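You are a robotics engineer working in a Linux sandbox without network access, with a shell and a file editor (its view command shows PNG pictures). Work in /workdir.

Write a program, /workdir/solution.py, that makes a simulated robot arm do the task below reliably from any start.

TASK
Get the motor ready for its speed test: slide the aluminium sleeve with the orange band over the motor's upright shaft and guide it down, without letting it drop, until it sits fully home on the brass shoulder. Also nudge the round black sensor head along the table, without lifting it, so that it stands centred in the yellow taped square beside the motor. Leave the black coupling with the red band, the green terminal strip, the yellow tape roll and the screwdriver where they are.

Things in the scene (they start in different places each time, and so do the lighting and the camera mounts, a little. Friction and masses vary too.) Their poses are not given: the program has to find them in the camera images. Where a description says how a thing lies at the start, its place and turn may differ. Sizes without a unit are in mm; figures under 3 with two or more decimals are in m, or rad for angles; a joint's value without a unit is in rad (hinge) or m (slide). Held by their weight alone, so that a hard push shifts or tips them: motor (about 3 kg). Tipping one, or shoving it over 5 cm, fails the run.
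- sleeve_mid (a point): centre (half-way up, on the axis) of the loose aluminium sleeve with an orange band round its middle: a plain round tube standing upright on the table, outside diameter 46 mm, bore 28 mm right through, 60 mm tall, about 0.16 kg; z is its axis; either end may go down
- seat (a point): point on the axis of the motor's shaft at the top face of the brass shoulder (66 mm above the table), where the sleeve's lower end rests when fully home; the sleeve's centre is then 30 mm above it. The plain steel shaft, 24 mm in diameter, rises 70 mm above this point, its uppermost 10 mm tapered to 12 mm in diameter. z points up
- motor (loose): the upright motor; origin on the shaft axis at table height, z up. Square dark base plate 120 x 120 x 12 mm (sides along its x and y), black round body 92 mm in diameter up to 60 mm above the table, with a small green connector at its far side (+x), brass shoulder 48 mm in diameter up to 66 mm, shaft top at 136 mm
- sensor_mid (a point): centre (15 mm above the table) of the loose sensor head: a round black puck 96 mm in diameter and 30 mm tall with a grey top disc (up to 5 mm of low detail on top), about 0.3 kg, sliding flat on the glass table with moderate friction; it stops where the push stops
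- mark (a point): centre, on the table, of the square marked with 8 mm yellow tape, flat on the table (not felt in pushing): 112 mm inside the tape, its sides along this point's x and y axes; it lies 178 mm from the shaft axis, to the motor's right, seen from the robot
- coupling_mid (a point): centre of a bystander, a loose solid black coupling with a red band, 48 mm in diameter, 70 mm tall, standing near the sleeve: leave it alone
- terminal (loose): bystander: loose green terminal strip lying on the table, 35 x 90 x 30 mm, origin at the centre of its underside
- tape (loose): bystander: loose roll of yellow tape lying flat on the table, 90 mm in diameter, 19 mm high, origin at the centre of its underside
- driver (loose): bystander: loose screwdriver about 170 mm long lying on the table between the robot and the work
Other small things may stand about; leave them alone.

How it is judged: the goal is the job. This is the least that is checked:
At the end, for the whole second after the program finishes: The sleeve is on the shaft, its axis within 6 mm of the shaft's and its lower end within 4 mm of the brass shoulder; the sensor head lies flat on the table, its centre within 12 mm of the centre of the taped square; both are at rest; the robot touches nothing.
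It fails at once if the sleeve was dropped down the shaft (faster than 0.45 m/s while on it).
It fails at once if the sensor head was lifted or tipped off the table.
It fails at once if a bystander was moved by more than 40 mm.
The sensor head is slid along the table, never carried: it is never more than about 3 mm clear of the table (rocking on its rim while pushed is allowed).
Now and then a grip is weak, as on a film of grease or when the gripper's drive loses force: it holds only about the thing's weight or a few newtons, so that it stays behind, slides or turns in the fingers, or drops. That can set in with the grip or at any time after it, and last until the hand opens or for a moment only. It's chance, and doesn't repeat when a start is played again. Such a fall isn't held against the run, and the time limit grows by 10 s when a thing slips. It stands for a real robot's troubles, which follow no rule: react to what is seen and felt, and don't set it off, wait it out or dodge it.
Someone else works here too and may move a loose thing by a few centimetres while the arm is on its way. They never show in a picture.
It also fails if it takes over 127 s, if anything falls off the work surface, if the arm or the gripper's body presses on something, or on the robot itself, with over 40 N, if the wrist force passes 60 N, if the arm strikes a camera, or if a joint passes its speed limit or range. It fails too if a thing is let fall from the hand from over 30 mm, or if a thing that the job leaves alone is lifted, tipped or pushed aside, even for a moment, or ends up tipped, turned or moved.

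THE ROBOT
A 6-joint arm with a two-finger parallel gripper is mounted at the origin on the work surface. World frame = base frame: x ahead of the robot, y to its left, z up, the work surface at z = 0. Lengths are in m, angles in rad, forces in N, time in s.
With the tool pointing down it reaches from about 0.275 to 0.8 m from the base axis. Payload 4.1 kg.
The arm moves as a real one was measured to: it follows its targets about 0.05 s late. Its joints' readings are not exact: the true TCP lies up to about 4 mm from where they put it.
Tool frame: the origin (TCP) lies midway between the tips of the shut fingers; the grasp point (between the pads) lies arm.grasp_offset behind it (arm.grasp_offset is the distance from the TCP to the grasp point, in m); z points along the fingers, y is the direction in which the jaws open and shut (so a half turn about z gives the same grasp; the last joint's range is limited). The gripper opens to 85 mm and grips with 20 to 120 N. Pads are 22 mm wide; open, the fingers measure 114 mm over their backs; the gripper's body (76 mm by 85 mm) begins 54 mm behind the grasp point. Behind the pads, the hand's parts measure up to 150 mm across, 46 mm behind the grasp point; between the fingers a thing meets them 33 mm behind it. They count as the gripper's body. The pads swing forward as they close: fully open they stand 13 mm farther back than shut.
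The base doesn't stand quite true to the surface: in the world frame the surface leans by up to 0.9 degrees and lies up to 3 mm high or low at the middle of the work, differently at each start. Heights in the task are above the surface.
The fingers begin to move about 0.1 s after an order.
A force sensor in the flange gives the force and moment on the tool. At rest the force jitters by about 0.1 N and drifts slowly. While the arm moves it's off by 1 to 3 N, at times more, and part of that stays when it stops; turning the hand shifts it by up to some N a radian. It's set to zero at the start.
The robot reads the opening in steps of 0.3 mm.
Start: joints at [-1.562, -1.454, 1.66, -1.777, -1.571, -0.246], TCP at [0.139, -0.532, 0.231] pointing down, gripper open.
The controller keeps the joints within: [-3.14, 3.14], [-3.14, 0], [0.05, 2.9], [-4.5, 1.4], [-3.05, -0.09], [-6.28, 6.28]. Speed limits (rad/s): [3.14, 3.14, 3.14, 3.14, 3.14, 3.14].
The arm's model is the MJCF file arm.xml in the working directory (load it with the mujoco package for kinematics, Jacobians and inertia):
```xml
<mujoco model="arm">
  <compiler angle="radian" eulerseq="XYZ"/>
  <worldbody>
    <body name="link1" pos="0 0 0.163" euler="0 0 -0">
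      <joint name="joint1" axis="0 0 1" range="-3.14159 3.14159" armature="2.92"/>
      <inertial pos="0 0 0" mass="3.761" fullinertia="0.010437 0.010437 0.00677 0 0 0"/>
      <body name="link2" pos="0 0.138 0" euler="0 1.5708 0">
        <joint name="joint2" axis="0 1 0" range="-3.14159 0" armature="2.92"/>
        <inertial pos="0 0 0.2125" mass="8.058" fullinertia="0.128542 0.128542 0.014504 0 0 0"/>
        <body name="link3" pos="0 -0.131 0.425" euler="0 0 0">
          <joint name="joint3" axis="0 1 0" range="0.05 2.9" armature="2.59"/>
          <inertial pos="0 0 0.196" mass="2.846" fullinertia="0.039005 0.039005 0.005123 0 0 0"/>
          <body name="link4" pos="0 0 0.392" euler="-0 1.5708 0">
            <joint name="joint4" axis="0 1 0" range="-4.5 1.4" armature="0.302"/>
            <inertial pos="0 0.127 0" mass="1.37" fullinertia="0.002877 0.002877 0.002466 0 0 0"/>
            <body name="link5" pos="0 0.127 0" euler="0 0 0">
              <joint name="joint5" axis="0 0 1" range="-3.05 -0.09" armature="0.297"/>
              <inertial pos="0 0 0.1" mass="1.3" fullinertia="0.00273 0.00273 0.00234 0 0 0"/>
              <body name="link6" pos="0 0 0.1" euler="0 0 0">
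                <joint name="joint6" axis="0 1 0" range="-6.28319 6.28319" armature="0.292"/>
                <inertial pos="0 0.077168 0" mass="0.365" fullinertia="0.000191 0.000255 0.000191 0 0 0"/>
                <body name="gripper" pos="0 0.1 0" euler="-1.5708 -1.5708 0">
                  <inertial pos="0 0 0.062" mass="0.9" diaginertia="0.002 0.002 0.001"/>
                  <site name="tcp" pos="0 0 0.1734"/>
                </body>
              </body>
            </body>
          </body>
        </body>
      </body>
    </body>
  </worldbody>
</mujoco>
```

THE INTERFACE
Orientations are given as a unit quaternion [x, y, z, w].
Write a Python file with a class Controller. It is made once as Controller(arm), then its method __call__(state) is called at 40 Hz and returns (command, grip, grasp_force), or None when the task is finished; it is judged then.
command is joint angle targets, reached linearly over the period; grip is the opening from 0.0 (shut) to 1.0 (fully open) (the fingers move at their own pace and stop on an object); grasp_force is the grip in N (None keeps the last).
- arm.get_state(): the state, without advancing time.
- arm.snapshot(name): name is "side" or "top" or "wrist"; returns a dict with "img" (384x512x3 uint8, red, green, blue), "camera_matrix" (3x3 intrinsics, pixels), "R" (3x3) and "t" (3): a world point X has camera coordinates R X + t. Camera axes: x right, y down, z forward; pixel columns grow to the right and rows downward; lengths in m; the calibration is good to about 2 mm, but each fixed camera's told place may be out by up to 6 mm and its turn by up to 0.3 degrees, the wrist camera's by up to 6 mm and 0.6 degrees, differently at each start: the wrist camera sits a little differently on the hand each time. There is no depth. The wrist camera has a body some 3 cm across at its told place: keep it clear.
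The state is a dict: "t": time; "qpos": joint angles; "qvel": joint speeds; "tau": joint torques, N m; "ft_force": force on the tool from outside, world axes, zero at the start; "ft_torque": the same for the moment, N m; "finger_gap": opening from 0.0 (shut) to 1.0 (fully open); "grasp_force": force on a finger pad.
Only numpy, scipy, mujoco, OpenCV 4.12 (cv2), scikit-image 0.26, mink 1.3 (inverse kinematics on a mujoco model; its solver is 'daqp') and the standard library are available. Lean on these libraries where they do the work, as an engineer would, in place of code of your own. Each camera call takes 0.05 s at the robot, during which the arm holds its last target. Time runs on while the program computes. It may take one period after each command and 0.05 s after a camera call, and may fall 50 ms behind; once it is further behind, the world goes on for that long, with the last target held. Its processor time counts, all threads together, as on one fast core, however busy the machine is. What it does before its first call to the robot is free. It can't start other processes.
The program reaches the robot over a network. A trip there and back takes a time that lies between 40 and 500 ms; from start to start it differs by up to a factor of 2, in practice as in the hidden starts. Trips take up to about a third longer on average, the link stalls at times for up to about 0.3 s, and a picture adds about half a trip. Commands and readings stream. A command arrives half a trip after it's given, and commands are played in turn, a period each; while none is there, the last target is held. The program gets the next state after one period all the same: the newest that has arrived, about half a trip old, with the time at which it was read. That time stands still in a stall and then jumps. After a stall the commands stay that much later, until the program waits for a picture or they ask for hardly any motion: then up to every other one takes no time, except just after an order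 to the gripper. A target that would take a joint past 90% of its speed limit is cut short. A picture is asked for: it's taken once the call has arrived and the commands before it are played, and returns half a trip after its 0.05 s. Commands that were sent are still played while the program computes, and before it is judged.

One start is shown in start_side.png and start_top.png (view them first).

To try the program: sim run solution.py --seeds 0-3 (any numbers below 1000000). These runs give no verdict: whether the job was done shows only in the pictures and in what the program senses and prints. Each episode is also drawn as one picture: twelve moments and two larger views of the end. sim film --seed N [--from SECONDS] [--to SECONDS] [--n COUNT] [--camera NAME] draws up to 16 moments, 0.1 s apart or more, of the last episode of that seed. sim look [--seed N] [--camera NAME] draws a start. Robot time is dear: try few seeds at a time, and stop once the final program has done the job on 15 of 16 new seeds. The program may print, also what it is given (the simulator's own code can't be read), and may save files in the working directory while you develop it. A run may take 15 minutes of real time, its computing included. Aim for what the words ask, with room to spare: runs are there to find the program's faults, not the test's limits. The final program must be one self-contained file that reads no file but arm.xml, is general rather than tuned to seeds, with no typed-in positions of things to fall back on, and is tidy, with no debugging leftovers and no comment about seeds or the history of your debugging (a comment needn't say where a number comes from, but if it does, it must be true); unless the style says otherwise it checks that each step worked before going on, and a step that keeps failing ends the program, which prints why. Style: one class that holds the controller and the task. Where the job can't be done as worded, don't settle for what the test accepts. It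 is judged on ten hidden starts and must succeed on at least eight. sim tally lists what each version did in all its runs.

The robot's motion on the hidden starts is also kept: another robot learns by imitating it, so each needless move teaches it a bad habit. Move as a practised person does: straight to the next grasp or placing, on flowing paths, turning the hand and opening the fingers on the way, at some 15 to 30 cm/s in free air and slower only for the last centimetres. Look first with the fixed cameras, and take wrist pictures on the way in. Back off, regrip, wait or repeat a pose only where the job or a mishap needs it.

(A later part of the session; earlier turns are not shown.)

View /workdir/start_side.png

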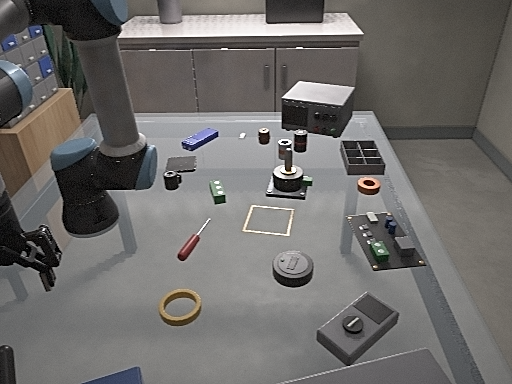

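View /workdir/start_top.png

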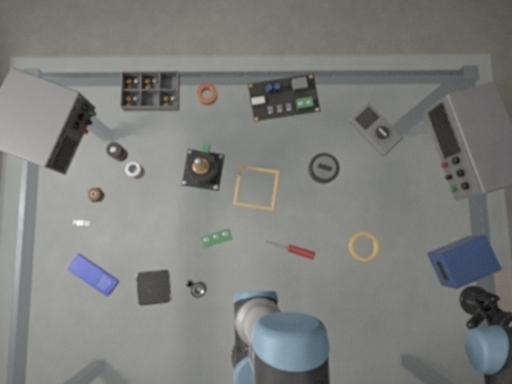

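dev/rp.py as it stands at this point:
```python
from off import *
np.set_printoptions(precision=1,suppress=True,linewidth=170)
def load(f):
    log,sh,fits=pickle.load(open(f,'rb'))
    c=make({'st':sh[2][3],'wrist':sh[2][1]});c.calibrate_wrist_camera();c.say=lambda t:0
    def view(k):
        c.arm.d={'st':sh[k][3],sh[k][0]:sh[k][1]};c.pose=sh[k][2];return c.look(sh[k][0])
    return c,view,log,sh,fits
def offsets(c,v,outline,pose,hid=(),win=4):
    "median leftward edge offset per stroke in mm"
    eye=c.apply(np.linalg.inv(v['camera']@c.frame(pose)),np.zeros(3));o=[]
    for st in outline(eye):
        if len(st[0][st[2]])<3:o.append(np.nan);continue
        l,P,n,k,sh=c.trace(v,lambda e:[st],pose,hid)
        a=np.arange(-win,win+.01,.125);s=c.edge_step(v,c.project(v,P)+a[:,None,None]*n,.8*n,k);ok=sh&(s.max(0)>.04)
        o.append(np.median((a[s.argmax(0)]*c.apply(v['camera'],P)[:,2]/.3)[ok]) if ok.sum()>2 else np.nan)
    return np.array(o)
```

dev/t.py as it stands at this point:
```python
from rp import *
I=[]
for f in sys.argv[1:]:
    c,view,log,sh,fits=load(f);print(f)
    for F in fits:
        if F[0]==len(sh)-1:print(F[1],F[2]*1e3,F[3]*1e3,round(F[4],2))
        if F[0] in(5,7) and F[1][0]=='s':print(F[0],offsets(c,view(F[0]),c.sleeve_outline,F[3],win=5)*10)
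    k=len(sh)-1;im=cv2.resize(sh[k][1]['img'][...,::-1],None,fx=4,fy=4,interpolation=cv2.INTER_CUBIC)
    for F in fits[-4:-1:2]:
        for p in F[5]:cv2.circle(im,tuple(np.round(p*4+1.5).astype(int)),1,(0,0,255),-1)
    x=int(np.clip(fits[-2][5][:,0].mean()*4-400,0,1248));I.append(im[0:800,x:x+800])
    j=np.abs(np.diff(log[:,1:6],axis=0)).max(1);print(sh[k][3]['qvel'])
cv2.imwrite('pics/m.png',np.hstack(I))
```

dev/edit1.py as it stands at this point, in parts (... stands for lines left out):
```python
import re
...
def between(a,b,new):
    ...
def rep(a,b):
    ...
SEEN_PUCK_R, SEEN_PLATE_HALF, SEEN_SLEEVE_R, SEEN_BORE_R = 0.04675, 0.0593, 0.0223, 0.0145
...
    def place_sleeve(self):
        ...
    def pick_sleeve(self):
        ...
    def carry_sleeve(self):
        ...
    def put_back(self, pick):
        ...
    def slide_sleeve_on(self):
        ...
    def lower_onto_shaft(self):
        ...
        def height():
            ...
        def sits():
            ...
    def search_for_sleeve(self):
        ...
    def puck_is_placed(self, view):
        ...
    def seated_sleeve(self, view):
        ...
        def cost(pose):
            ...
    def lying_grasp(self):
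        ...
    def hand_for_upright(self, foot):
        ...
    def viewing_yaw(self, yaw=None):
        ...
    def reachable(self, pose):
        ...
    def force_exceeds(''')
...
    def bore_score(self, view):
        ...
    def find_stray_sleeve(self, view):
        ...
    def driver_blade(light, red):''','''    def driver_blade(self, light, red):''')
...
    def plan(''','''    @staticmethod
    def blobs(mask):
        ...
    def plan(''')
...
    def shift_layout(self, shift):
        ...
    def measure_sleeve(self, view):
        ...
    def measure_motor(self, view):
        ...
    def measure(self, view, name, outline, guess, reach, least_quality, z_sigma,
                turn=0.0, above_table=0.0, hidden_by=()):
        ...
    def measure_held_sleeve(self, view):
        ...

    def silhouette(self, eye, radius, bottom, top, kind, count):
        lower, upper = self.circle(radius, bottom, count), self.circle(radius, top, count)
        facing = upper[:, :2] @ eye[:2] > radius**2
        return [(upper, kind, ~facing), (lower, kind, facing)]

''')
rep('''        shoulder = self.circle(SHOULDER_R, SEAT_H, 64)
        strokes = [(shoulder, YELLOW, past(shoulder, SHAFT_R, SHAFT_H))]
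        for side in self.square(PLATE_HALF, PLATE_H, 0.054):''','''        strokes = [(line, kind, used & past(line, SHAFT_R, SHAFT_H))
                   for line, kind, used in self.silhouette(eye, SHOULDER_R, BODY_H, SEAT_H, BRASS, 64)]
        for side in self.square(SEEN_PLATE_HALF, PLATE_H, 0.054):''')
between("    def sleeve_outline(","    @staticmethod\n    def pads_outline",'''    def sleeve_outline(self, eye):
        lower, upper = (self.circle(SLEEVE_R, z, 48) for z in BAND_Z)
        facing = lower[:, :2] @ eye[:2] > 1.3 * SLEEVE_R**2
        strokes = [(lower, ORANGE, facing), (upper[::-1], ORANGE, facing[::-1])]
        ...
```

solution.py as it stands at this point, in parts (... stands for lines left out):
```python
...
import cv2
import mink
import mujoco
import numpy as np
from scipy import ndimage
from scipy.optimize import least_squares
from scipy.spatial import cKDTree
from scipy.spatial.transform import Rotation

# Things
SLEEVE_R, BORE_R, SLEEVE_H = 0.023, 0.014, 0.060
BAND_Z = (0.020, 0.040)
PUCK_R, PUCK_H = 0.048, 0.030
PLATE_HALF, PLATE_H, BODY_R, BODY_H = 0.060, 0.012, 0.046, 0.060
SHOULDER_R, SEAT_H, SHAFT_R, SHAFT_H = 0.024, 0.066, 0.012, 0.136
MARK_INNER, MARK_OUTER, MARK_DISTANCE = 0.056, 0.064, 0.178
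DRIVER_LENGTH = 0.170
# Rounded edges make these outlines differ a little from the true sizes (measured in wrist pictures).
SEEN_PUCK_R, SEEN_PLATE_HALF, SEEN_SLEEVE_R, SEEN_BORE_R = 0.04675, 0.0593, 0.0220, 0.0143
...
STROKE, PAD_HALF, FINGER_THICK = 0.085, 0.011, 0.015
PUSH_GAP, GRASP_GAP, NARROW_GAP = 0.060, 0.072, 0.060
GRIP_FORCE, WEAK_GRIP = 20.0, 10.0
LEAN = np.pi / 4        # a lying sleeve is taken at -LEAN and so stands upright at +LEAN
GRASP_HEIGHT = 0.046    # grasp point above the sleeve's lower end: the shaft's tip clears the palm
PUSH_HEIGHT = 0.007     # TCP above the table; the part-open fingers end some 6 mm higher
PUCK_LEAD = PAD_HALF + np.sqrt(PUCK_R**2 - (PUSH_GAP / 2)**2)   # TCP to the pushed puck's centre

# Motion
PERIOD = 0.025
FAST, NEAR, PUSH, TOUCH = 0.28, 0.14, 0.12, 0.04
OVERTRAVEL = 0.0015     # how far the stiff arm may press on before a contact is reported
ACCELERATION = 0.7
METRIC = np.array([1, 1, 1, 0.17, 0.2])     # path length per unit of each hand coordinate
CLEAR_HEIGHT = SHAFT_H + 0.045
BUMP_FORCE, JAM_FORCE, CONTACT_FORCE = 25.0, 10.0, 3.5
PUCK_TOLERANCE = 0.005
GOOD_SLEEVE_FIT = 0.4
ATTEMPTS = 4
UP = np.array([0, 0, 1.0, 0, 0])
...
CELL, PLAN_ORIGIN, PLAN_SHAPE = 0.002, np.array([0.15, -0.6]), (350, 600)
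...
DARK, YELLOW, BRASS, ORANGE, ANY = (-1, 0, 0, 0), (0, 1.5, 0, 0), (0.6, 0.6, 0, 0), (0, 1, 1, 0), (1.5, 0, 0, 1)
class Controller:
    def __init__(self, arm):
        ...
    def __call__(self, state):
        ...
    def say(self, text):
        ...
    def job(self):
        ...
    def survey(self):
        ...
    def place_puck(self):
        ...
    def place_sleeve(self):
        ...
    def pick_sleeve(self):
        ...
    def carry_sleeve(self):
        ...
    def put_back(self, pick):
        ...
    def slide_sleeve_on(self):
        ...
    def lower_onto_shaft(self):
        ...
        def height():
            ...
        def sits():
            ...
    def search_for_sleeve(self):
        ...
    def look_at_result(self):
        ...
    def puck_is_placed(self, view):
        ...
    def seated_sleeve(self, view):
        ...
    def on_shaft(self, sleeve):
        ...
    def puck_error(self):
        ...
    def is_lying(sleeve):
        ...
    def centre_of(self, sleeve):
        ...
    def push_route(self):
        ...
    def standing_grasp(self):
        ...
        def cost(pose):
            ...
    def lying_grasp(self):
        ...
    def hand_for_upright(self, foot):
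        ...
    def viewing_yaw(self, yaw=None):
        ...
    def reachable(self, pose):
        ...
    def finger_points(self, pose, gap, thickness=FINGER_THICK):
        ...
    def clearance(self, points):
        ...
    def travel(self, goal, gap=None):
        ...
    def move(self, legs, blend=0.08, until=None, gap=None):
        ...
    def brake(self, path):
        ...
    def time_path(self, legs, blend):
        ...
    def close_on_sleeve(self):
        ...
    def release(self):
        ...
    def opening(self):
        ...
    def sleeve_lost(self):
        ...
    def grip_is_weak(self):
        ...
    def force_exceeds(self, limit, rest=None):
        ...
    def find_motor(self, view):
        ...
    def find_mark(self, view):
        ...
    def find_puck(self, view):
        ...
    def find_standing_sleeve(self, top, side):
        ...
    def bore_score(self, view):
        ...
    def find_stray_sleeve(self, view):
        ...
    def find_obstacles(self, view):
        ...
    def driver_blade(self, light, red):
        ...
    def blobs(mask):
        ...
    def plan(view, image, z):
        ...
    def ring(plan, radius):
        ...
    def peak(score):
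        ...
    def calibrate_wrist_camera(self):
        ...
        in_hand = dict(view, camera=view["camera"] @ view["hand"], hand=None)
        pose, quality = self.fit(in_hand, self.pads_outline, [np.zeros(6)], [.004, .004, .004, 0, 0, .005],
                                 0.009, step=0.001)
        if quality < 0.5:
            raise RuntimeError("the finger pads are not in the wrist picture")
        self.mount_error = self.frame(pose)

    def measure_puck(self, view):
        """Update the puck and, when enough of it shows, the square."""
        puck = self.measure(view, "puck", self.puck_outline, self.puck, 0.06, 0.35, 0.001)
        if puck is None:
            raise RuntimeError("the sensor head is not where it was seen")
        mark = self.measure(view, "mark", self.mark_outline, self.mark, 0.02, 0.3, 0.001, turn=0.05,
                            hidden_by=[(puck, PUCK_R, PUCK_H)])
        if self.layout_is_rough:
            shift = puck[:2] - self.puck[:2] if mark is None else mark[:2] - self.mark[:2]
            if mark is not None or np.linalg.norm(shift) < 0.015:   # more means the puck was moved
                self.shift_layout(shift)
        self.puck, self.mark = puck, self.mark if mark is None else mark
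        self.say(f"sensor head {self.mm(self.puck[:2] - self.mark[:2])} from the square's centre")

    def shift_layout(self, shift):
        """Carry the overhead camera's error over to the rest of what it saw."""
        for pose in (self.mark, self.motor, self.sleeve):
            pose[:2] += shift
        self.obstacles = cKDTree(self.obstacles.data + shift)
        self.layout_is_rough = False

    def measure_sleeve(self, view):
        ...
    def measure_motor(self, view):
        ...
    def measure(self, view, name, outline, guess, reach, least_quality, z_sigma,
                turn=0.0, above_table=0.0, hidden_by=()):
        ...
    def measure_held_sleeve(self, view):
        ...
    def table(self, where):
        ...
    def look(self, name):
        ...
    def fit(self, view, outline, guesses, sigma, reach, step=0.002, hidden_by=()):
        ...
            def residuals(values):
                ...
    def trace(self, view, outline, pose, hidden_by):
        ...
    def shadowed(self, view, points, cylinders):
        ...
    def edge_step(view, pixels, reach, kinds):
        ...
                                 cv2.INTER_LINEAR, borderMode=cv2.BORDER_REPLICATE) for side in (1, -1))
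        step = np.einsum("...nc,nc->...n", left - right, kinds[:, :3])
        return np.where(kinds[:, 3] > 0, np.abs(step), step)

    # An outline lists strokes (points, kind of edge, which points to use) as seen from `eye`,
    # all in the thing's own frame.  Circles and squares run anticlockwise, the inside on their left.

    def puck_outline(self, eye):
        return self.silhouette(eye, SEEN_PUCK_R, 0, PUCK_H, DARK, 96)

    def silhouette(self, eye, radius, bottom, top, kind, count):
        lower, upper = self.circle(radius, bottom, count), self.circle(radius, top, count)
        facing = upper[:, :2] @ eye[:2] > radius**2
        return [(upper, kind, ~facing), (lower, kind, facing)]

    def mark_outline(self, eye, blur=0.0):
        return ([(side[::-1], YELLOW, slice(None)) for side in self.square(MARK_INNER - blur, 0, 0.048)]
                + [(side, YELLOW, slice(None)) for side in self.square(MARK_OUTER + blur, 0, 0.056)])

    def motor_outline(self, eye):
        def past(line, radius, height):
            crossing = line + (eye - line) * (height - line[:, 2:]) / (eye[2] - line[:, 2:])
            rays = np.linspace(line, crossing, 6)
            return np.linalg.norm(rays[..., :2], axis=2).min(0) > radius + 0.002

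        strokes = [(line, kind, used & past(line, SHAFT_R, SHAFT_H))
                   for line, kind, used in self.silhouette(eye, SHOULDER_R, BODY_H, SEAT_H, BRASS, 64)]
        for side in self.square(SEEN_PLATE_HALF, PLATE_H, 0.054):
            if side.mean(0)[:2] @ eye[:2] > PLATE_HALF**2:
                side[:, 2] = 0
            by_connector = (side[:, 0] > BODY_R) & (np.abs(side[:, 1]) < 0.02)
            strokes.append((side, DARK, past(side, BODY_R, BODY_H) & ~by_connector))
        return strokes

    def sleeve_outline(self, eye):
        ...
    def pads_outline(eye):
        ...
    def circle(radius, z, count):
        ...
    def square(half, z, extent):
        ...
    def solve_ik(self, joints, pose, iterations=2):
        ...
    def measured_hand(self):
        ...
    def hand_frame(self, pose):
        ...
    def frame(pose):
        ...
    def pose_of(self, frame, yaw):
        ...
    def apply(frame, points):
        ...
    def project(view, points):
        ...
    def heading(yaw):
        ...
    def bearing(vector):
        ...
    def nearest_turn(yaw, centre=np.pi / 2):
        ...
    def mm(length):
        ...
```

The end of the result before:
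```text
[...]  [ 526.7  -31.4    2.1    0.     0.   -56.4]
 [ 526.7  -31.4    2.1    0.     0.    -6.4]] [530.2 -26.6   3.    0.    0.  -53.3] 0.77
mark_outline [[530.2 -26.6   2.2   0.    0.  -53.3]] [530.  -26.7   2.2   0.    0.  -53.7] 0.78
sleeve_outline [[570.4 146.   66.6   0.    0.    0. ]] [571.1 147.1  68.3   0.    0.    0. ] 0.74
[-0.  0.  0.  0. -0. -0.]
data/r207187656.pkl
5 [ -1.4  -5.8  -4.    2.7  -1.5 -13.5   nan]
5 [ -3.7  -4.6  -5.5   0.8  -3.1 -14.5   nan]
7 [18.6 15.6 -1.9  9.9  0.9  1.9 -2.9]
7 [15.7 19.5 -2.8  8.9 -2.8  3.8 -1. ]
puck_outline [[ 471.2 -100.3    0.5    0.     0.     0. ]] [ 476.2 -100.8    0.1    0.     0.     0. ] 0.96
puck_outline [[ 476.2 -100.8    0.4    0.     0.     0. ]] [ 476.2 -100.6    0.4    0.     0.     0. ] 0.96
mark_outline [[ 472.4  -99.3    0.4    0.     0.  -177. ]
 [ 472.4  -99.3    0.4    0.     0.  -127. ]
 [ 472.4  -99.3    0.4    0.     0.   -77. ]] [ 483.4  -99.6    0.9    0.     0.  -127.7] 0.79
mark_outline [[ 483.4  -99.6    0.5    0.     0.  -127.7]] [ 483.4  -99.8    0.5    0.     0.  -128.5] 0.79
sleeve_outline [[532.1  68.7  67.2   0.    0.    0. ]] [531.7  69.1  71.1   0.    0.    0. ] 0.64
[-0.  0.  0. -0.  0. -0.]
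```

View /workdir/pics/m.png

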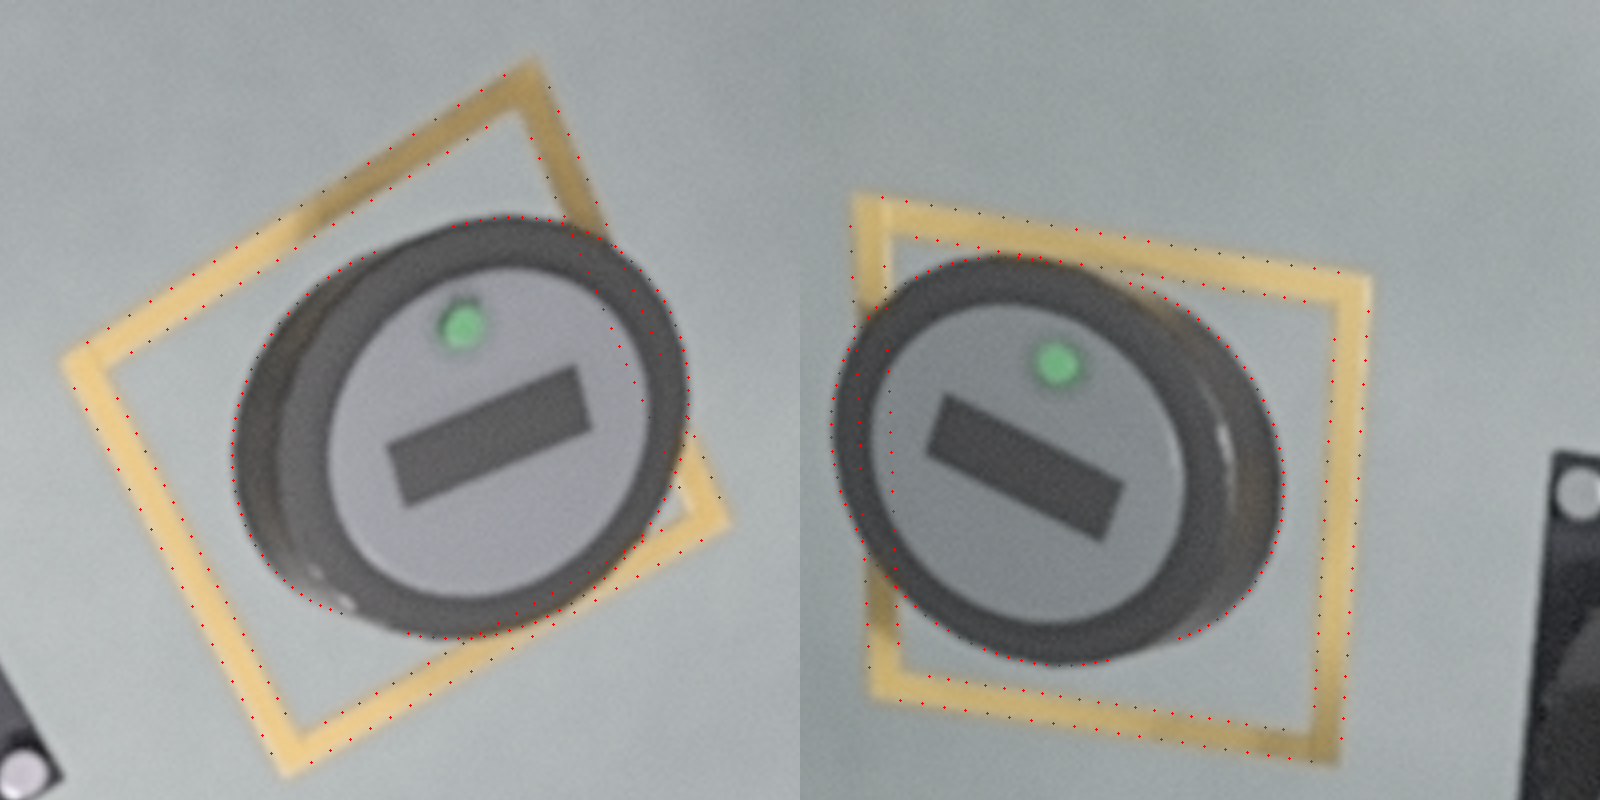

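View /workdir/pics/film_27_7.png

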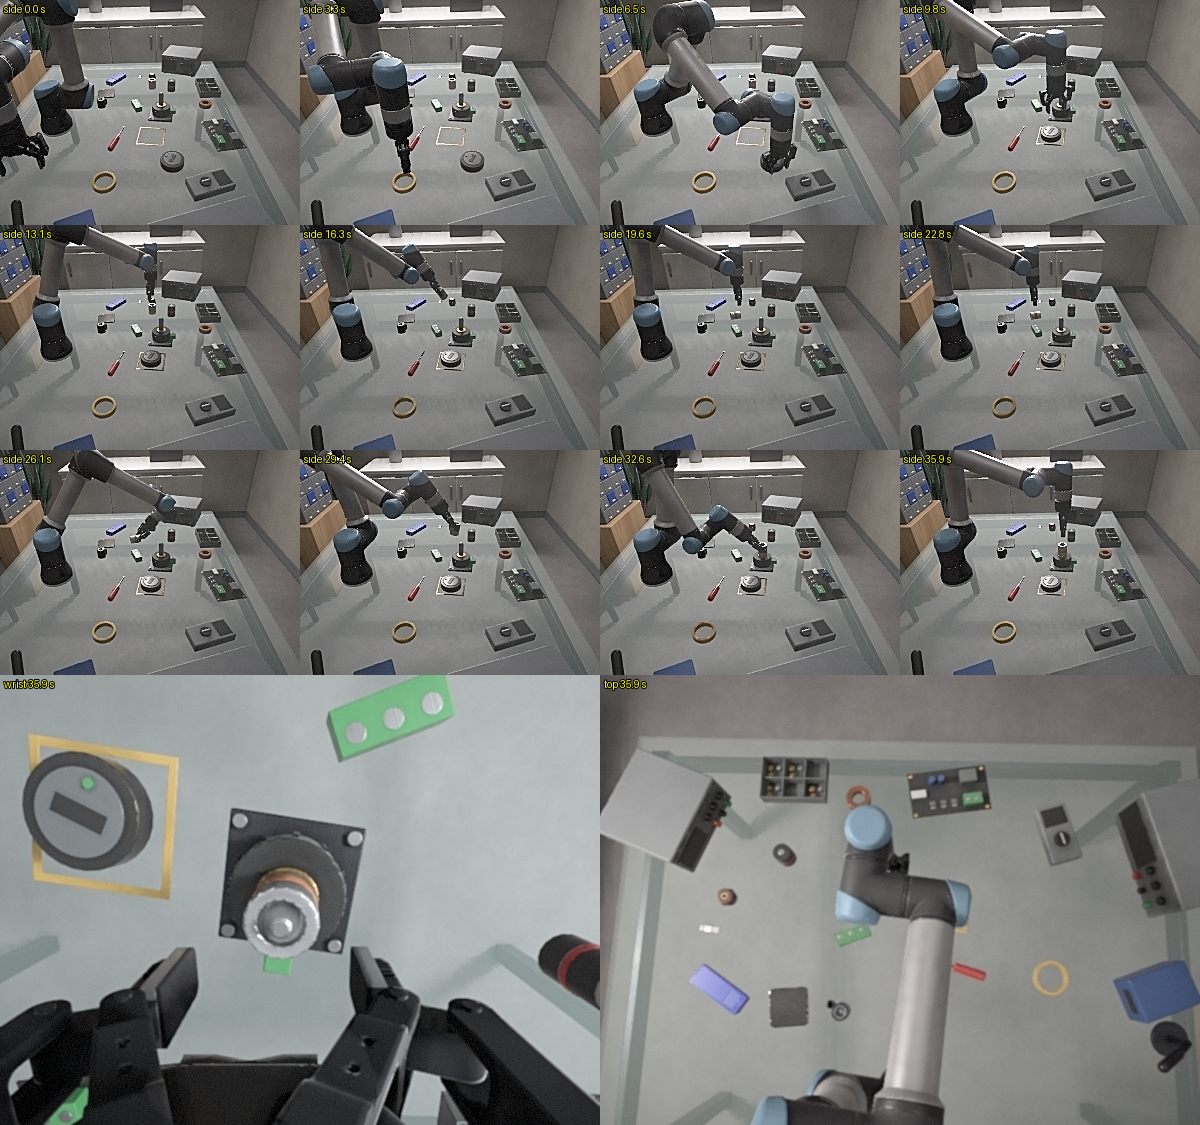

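```bash
cd /workdir; cat > dev/t.py <<'E'
from rp import *
I=[]
for f in sys.argv[1:]:
    c,view,log,sh,fits=load(f);print(f)
    Q=[]
    for p in log[:,1:6]:c.solve_ik(c.joints,p);Q.append(c.joints.q.copy())
    v=np.abs(np.diff(Q,axis=0))*40;k=v.max(1).argmax();print('joint speed',log[k,0],v[k])
    k=len(sh)-2;L=log[log[:,0]>sh[k][3]['t']].copy();L[:,1:10]*=1e3;print(L[20:115:5][:,[0,3,9,10,11,12]].T)
    im=cv2.resize(sh[k][1]['img'][...,::-1],None,fx=4,fy=4,interpolation=cv2.INTER_CUBIC)
    im=(255*(im/255.)**.7).astype(np.uint8)
    FF=[F for F in fits if F[0]==k]
    for F in (FF[-1],FF[-3]):
        for p in F[5]:cv2.circle(im,tuple(np.round(p*4+1.5).astype(int)),1,(0,0,255),-1)
    I.append(im[0:1400,560:1300])
cv2.imwrite('pics/m.png',np.hstack(I))
E
python dev/t.py data/r207232911.pkl data/r207187656.pkl
```

View /workdir/pics/m.png

```text
data/r207232911.pkl
joint speed 19.1833 [0.3 0.4 0.7 2.3 0.7 0.1]
[[ 30.7  30.8  31.   31.   31.2  31.3  31.5  31.6  31.7  31.8  32.   32.1  32.2  32.3  32.5  32.6  32.7  32.8  32.9]
 [161.8 156.8 151.7 143.5 133.5 123.5 113.5 104.7 101.2  98.7  96.4  95.5  95.3  95.   94.8  96.6  96.6  96.8 102.5]
 [194.6 192.3 181.9 174.  165.7 162.5 156.7 151.1 143.5 132.7 122.7 113.4 104.2 101.2  98.5  96.7  96.5  96.4  96.2]
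 [ -0.6  -0.4  -0.2   0.3  -0.4   0.4  -0.1   0.   -0.3  -0.   -0.3   0.3  -0.2  -0.2  -0.2  -3.4  -4.2  -4.   -4.5]
 [  0.8   0.3  -0.1   0.1   0.1  -3.6  -4.8  -2.9  -2.   -2.2  -2.2  -1.9  -2.2  -2.4  -1.5   0.   -0.4   0.8   1.1]
 [  1.2   1.5   0.9   0.4   0.5   4.9   5.9   1.4   1.7   1.2   1.5   2.3   0.8   1.8   1.9  16.2  19.6  21.4  22.7]]
data/r207187656.pkl
joint speed 18.6333 [0.2 0.8 0.8 2.8 0.3 0. ]
[[ 30.8  30.9  31.   31.1  31.3  31.4  31.6  31.7  31.8  31.9  32.   32.2  32.3  32.4  32.5  32.6  32.8  32.9  33. ]
 [161.3 156.3 150.7 141.4 131.4 121.4 111.4 104.2 101.5  99.   96.9  96.3  98.5  98.5  98.6 102.4 116.6 140.6 162.3]
 [186.7 173.7 165.2 161.2 155.  148.9 139.2 129.7 119.1 109.8 103.3 100.8  98.9  98.6  98.6  99.1  98.6  98.6 103.5]
 [ -2.   -1.   -3.2  -6.8  -3.5  -4.8  -5.4  -5.5  -5.4  -5.6  -4.4  -5.2  -6.8  -8.4  -9.   -1.4  -1.6  -1.9  -2.3]
 [ -2.7  -3.2  -2.6  -3.5  -2.4  -2.3  -1.7  -2.   -1.5  -2.1  -1.8  -1.6  -1.9  -2.2  -2.3  -2.4  -3.1  -2.8  -2.3]
 [ -0.4  -1.9  -0.4   3.8  -0.8   0.   -0.8  -0.5  -0.7  -0.9  -1.   -0.6   9.5  22.   24.5   1.9  -0.3  -0.3  -1.5]]
```

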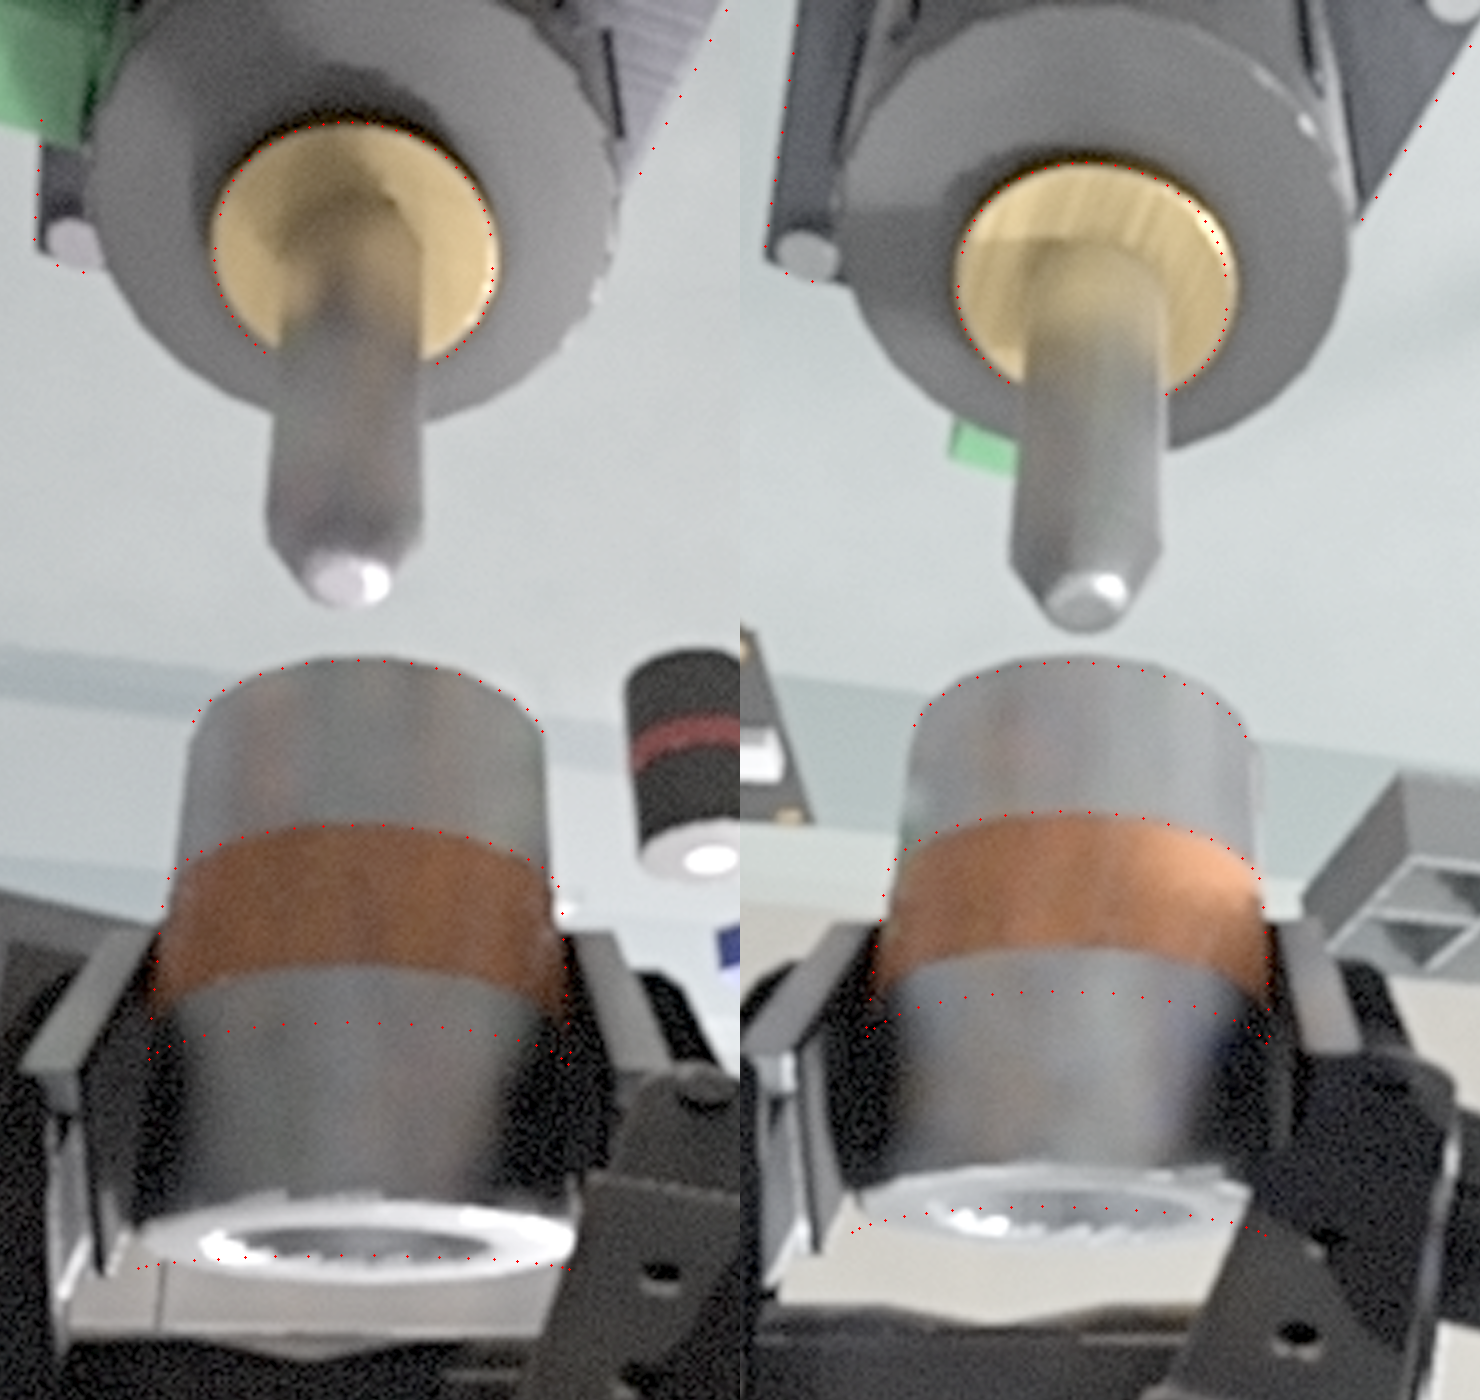

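```bash
cd /workdir; cat > dev/ed.py <<'E'
s=open('/workdir/solution.py').read()
def between(a,b,new):
    global s
    i=s.index(a);j=s.index(b,i);s=s[:i]+new+s[j:]
def rep(a,b):
    global s
    assert s.count(a)==1,(a,s.count(a));s=s.replace(a,b)
def save():open('/workdir/solution.py','w').write(s)
E
cd dev; python - <<'E'
from ed import *
rep("BAND_Z = (0.020, 0.040)","BAND_Z = (0.022, 0.038)")
rep("0.17, 0.2])","0.17, 0.35])")
between("    def puck_outline(","    def mark_outline(",'''    def puck_outline(self, eye):
        bottom, top = self.circle(SEEN_PUCK_R, 0, 96), self.circle(SEEN_PUCK_R, PUCK_H, 96)
        facing = top[:, :2] @ eye[:2] > PUCK_R**2
        return [(top, DARK, ~facing), (bottom, DARK, facing)]

''')
between("        strokes = [(line, kind, used & past","        for side in self.square(SEEN",'''        shoulder = self.circle(SHOULDER_R, SEAT_H, 64)
        strokes = [(shoulder, BRASS, past(shoulder, SHAFT_R, SHAFT_H))]
''')
between("    def measure_puck(","    def shift_layout(",'''    def measure_puck(self, view):
        """Update the puck and, when enough of it shows, the square."""
        puck = self.measure(view, "puck", self.puck_outline, self.puck, 0.06, 0.35, 0.001)
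        if puck is None:
            raise RuntimeError("the sensor head is not where it was seen")
        mark = self.measure(view, "mark", self.mark_outline, self.mark, 0.05, 0.3, 0.001, turn=0.06)
        for new, old in ((mark, self.mark), (puck, self.puck)):
            # A small difference is the overhead camera's error; a larger one means the thing was moved.
            if self.layout_is_rough and new is not None and np.linalg.norm(new[:2] - old[:2]) < 0.015:
                self.shift_layout(new[:2] - old[:2])
        self.puck = puck
        if mark is not None:
            self.mark, self.mark_is_measured = mark, True
        self.say(f"sensor head {self.mm(self.puck[:2] - self.mark[:2])} from the square's centre"
                 + (" as last seen" if mark is None else ""))

''')
rep("self.mark, self.mark_is_measured = mark, True","self.mark = mark")
save()
E
cd ..; cat > dev/replay.py <<'E'
from rp import *
def replay(f,say=print):
    c,view,log,sh,fits=load(f);print(f)
    c.arm.d={'st':sh[2][3],'wrist':sh[2][1],'top':sh[0][1],'side':sh[1][1]};c.mount_error=np.eye(4);c.survey()
    c.say=lambda t:print(t) if t[0]==' ' or t[:4] in('seat',) else 0
    for k in range(3,len(sh)):
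        v=view(k);names=[F[1][:4] for F in fits if F[0]==k];F0=[F for F in fits if F[0]==k][0]
        if names[0]=='puck':
            c.puck[:2]=np.reshape(F0[2],(-1,6))[0,:2];c.measure_puck(v)
            if 'slee' in names:c.seated_sleeve(v)
        elif c.state['grasp_force']>1:
            j=np.where((log[1:,6]==0)&(log[:-1,6]>0)&(log[1:,0]<c.state['t']))[0][-1]+1
            c.held=np.linalg.inv(c.hand_frame(log[j,1:6]))@c.frame(c.sleeve)
            if c.held[2,2]>0:c.held=c.held@c.frame([0,0,.06,0,np.pi,0])
            c.measure_held_sleeve(v)
            if 'moto' in names:
                c.measure_motor(v);seat=c.hand_for_upright(c.motor[:3]+[0,0,.066]);L=log[log[:,0]>sh[k][3]['t']]
                j=np.argmax((L[:,12]-L[0,12]>3)&(L[:,9]<seat[2]+.01));print('  MOTOR',c.motor[:3]*1e3,'contact - seat',(L[j,7:10]-seat[:3])*1e3)
        elif np.reshape(F0[2],(-1,6))[0,2]>.05:
            c.sleeve=c.find_stray_sleeve(v);print('stray',c.sleeve*1e3)
        else:c.measure_sleeve(v)
if __name__=='__main__':
  for f in sys.argv[1:]:replay(f)
E
python dev/replay.py data/r207*.pkl data/r206*.pkl data/r2029*.pkl | grep -v puck
```

```text
data/r207187656.pkl
   mark -28.0, -22.0, 0.0 mm z -0.2 mm 0.00
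   mark 1.1, 0.9, 0.2 mm z 0.6 mm 0.63
   sleeve 6.9, -4.0, 3.9 mm z 5.1 mm 0.71
seat check 0.0, 0.0, 0.0 mm 0.00
stray [ 352.7  301.6   24.8    0.  1570.8  249.5]
   sleeve 3.4, 0.4, -2.4 mm z 22.3 mm 0.71
   held -0.9, -0.3, -1.1 mm 1.5 0.58 | 3.9, 0.7, -5.5 mm -1.2 0.80
   motor 0.9, -1.0, 5.0 mm z 6.4 mm 0.65
  MOTOR [527.5  68.6   2.7] contact - seat [10.3  1.8 -2.3]
   mark 11.0, -0.3, 0.2 mm z 1.0 mm 0.82
seat check 4.4, 0.4, 2.0 mm 0.60
data/r207232911.pkl
   mark 0.0, -1.2, -0.4 mm z 2.2 mm 0.19
   mark 1.6, -0.5, -0.2 mm z 2.4 mm 0.59
   sleeve 3.9, -4.8, 0.3 mm z 2.1 mm 0.70
seat check -6.0, 6.0, 0.0 mm 0.00
stray [ 495.3  368.7   24.     0.  1570.8   33.9]
   sleeve -0.3, 0.4, -2.4 mm z 21.6 mm 0.67
   held 1.5, -5.1, 1.8 mm 2.8 0.60 | 0.6, 0.1, -3.5 mm -1.5 0.85
   motor 5.5, -1.3, 1.1 mm z 3.0 mm 0.61
  MOTOR [571.  141.7   2.2] contact - seat [-1.2  7.6  0.1]
   mark 3.6, 5.0, 0.8 mm z 3.3 mm 0.80
seat check 0.3, 5.2, 0.6 mm 0.65
data/r206277435.pkl
   mark -1.4, 1.0, 0.0 mm z -0.9 mm 0.28
   mark 0.9, -0.7, -0.0 mm z -0.9 mm 0.67
   sleeve -13.0, 25.6, 2.0 mm z 1.4 mm 0.75
   held 0.9, 0.1, 0.6 mm -0.7 0.59 | 0.9, 0.1, 0.7 mm -0.6 0.58
   motor 2.1, -0.5, -1.8 mm z -2.0 mm 0.75
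  MOTOR [570.5  73.3  -0.7] contact - seat [-0.5  0.   2.6]
   mark 1.9, 0.6, 0.9 mm z -0.5 mm 0.59
seat check 0.3, 0.3, 1.0 mm 0.52
data/r206317380.pkl
   mark 36.0, 44.0, 0.0 mm z 3.5 mm 0.00
   mark -0.7, -0.2, 0.1 mm z 3.7 mm 0.71
   sleeve 3.9, 1.1, -0.6 mm z 2.0 mm 0.59
   held -0.4, 0.5, -1.0 mm -0.3 0.62 | -0.4, 0.5, -0.9 mm -0.3 0.58
   motor 0.4, 0.7, -4.9 mm z -1.7 mm 0.72
  MOTOR [611.5  81.    1.3] contact - seat [-0.5  0.3 -0.3]
   mark 2.9, 0.5, 0.9 mm z 4.1 mm 0.51
seat check 1.0, 0.0, 2.1 mm 0.58
data/r206328480.pkl
   mark 0.1, -1.3, -0.4 mm z 2.1 mm 0.19
   mark 1.6, -0.6, -0.2 mm z 2.5 mm 0.59
   sleeve 3.9, -4.9, 0.3 mm z 2.2 mm 0.68
   held -0.2, 0.4, 0.6 mm -0.0 0.60 | -0.2, 0.4, 0.7 mm -0.0 0.57
   motor 4.3, -0.3, -1.4 mm z 1.0 mm 0.86
  MOTOR [570.  142.2   1.9] contact - seat [-0.6  0.  -0.6]
   mark 3.5, 0.6, 0.6 mm z 2.7 mm 0.54
seat check 0.5, 0.2, 0.5 mm 0.62
data/r206450615.pkl
   mark 28.0, -42.0, 0.0 mm z -2.9 mm 0.00
   mark -0.8, 2.3, 0.4 mm z -0.5 mm 0.53
   sleeve 3.4, 0.2, -0.3 mm z 1.2 mm 0.66
   held -1.0, 0.3, -4.1 mm -0.3 0.64 | -1.1, 0.2, -4.1 mm -0.2 0.63
seat check 4.0, -4.0, 0.0 mm 0.00
stray [629.1 246.6   1.4   0.    0.    0. ]
   sleeve -0.2, 0.0, -0.8 mm z 0.6 mm 0.69
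   held -0.4, 0.4, 0.3 mm -0.1 0.53 | -0.4, 0.4, 0.2 mm -0.1 0.52
   motor 0.6, 2.8, -1.2 mm z -0.8 mm 0.74
  MOTOR [542.  135.    0.1] contact - seat [-0.2  0.1 -0.3]
   mark 3.3, -1.1, 0.5 mm z -0.8 mm 0.51
seat check 1.6, -0.9, 2.7 mm 0.63
data/r206499863.pkl
   mark -28.0, -22.0, 0.0 mm z -0.2 mm 0.00
   mark 1.1, 0.9, 0.2 mm z 0.6 mm 0.63
   sleeve 6.7, -4.0, 3.7 mm z 4.8 mm 0.65
   held 1.0, 0.6, 1.7 mm -0.7 0.58 | -11.8, 1.9, 2.7 mm 12.9 0.38
   motor 2.3, 0.5, -1.7 mm z -0.1 mm 0.77
  MOTOR [526.7  69.6   1.1] contact - seat [-0.3  0.1 -0.7]
   mark 2.5, -0.9, 0.8 mm z 1.3 mm 0.53
seat check 1.0, -0.8, 2.9 mm 0.58
data/r206557704.pkl
   mark 34.0, -20.0, 0.0 mm z 1.6 mm 0.00
   mark 0.5, -0.8, -0.3 mm z 0.7 mm 0.66
   sleeve 11.9, 15.2, -1.1 mm z -1.3 mm 0.62
   held -0.5, 0.6, -0.7 mm 0.0 0.65 | -0.5, 0.6, -0.7 mm 0.1 0.64
   motor 1.8, -2.0, -1.8 mm z -1.7 mm 0.70
  MOTOR [495.5 108.   -0.3] contact - seat [-0.5  0.2 -0.2]
   mark 3.5, -0.1, 3.2 mm z 4.1 mm 0.73
seat check 0.9, -0.2, 1.5 mm 0.54
data/r202957412.pkl
   mark -16.0, -14.0, 0.0 mm z -0.3 mm 0.00
   mark 0.7, -0.1, -0.1 mm z -0.2 mm 0.69
   sleeve 19.1, -7.4, 1.7 mm z 1.6 mm 0.67
   held -0.0, 0.5, 0.7 mm -0.6 0.59 | -0.1, 0.6, 0.6 mm -0.6 0.58
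   motor 1.6, -1.7, -1.8 mm z -1.5 mm 0.79
  MOTOR [590.4 103.8  -0.3] contact - seat [-0.2  0.3 -0. ]
   mark 3.5, -1.6, 1.2 mm z 1.3 mm 0.80
seat check 1.8, -0.7, 1.6 mm 0.54
data/r202962421.pkl
   mark -8.0, 26.0, 0.0 mm z 2.0 mm 0.00
   mark 0.6, -0.7, 0.3 mm z 3.1 mm 0.63
   sleeve 6.0, -4.0, 1.1 mm z 4.2 mm 0.70
   held -0.2, -0.1, 1.3 mm 0.2 0.64 | -0.1, -0.1, 1.5 mm 0.3 0.64
   motor 2.0, 0.4, -0.9 mm z 2.4 mm 0.71
  MOTOR [547.6 148.6   2.9] contact - seat [-0.1  0.5 -0.3]
   mark 3.5, 1.5, -0.4 mm z 1.9 mm 0.81
seat check 1.7, 0.0, 2.3 mm 0.61
data/r202971934.pkl
   mark -34.0, -16.0, 0.0 mm z 1.1 mm 0.00
   mark 0.4, 0.3, -0.5 mm z -0.2 mm 0.64
   sleeve -2.5, 4.3, -1.7 mm z -2.5 mm 0.60
   held -0.5, 0.7, 1.3 mm 0.9 0.50 | -0.5, 0.7, 1.3 mm 0.8 0.51
   motor 1.9, 1.7, -0.3 mm z -1.2 mm 0.71
  MOTOR [586.2 183.6  -1. ] contact - seat [ 1.   0.1 -2.1]
   mark 3.0, 1.0, 0.9 mm z 0.9 mm 0.76
seat check 2.5, -0.3, 0.6 mm 0.61
```

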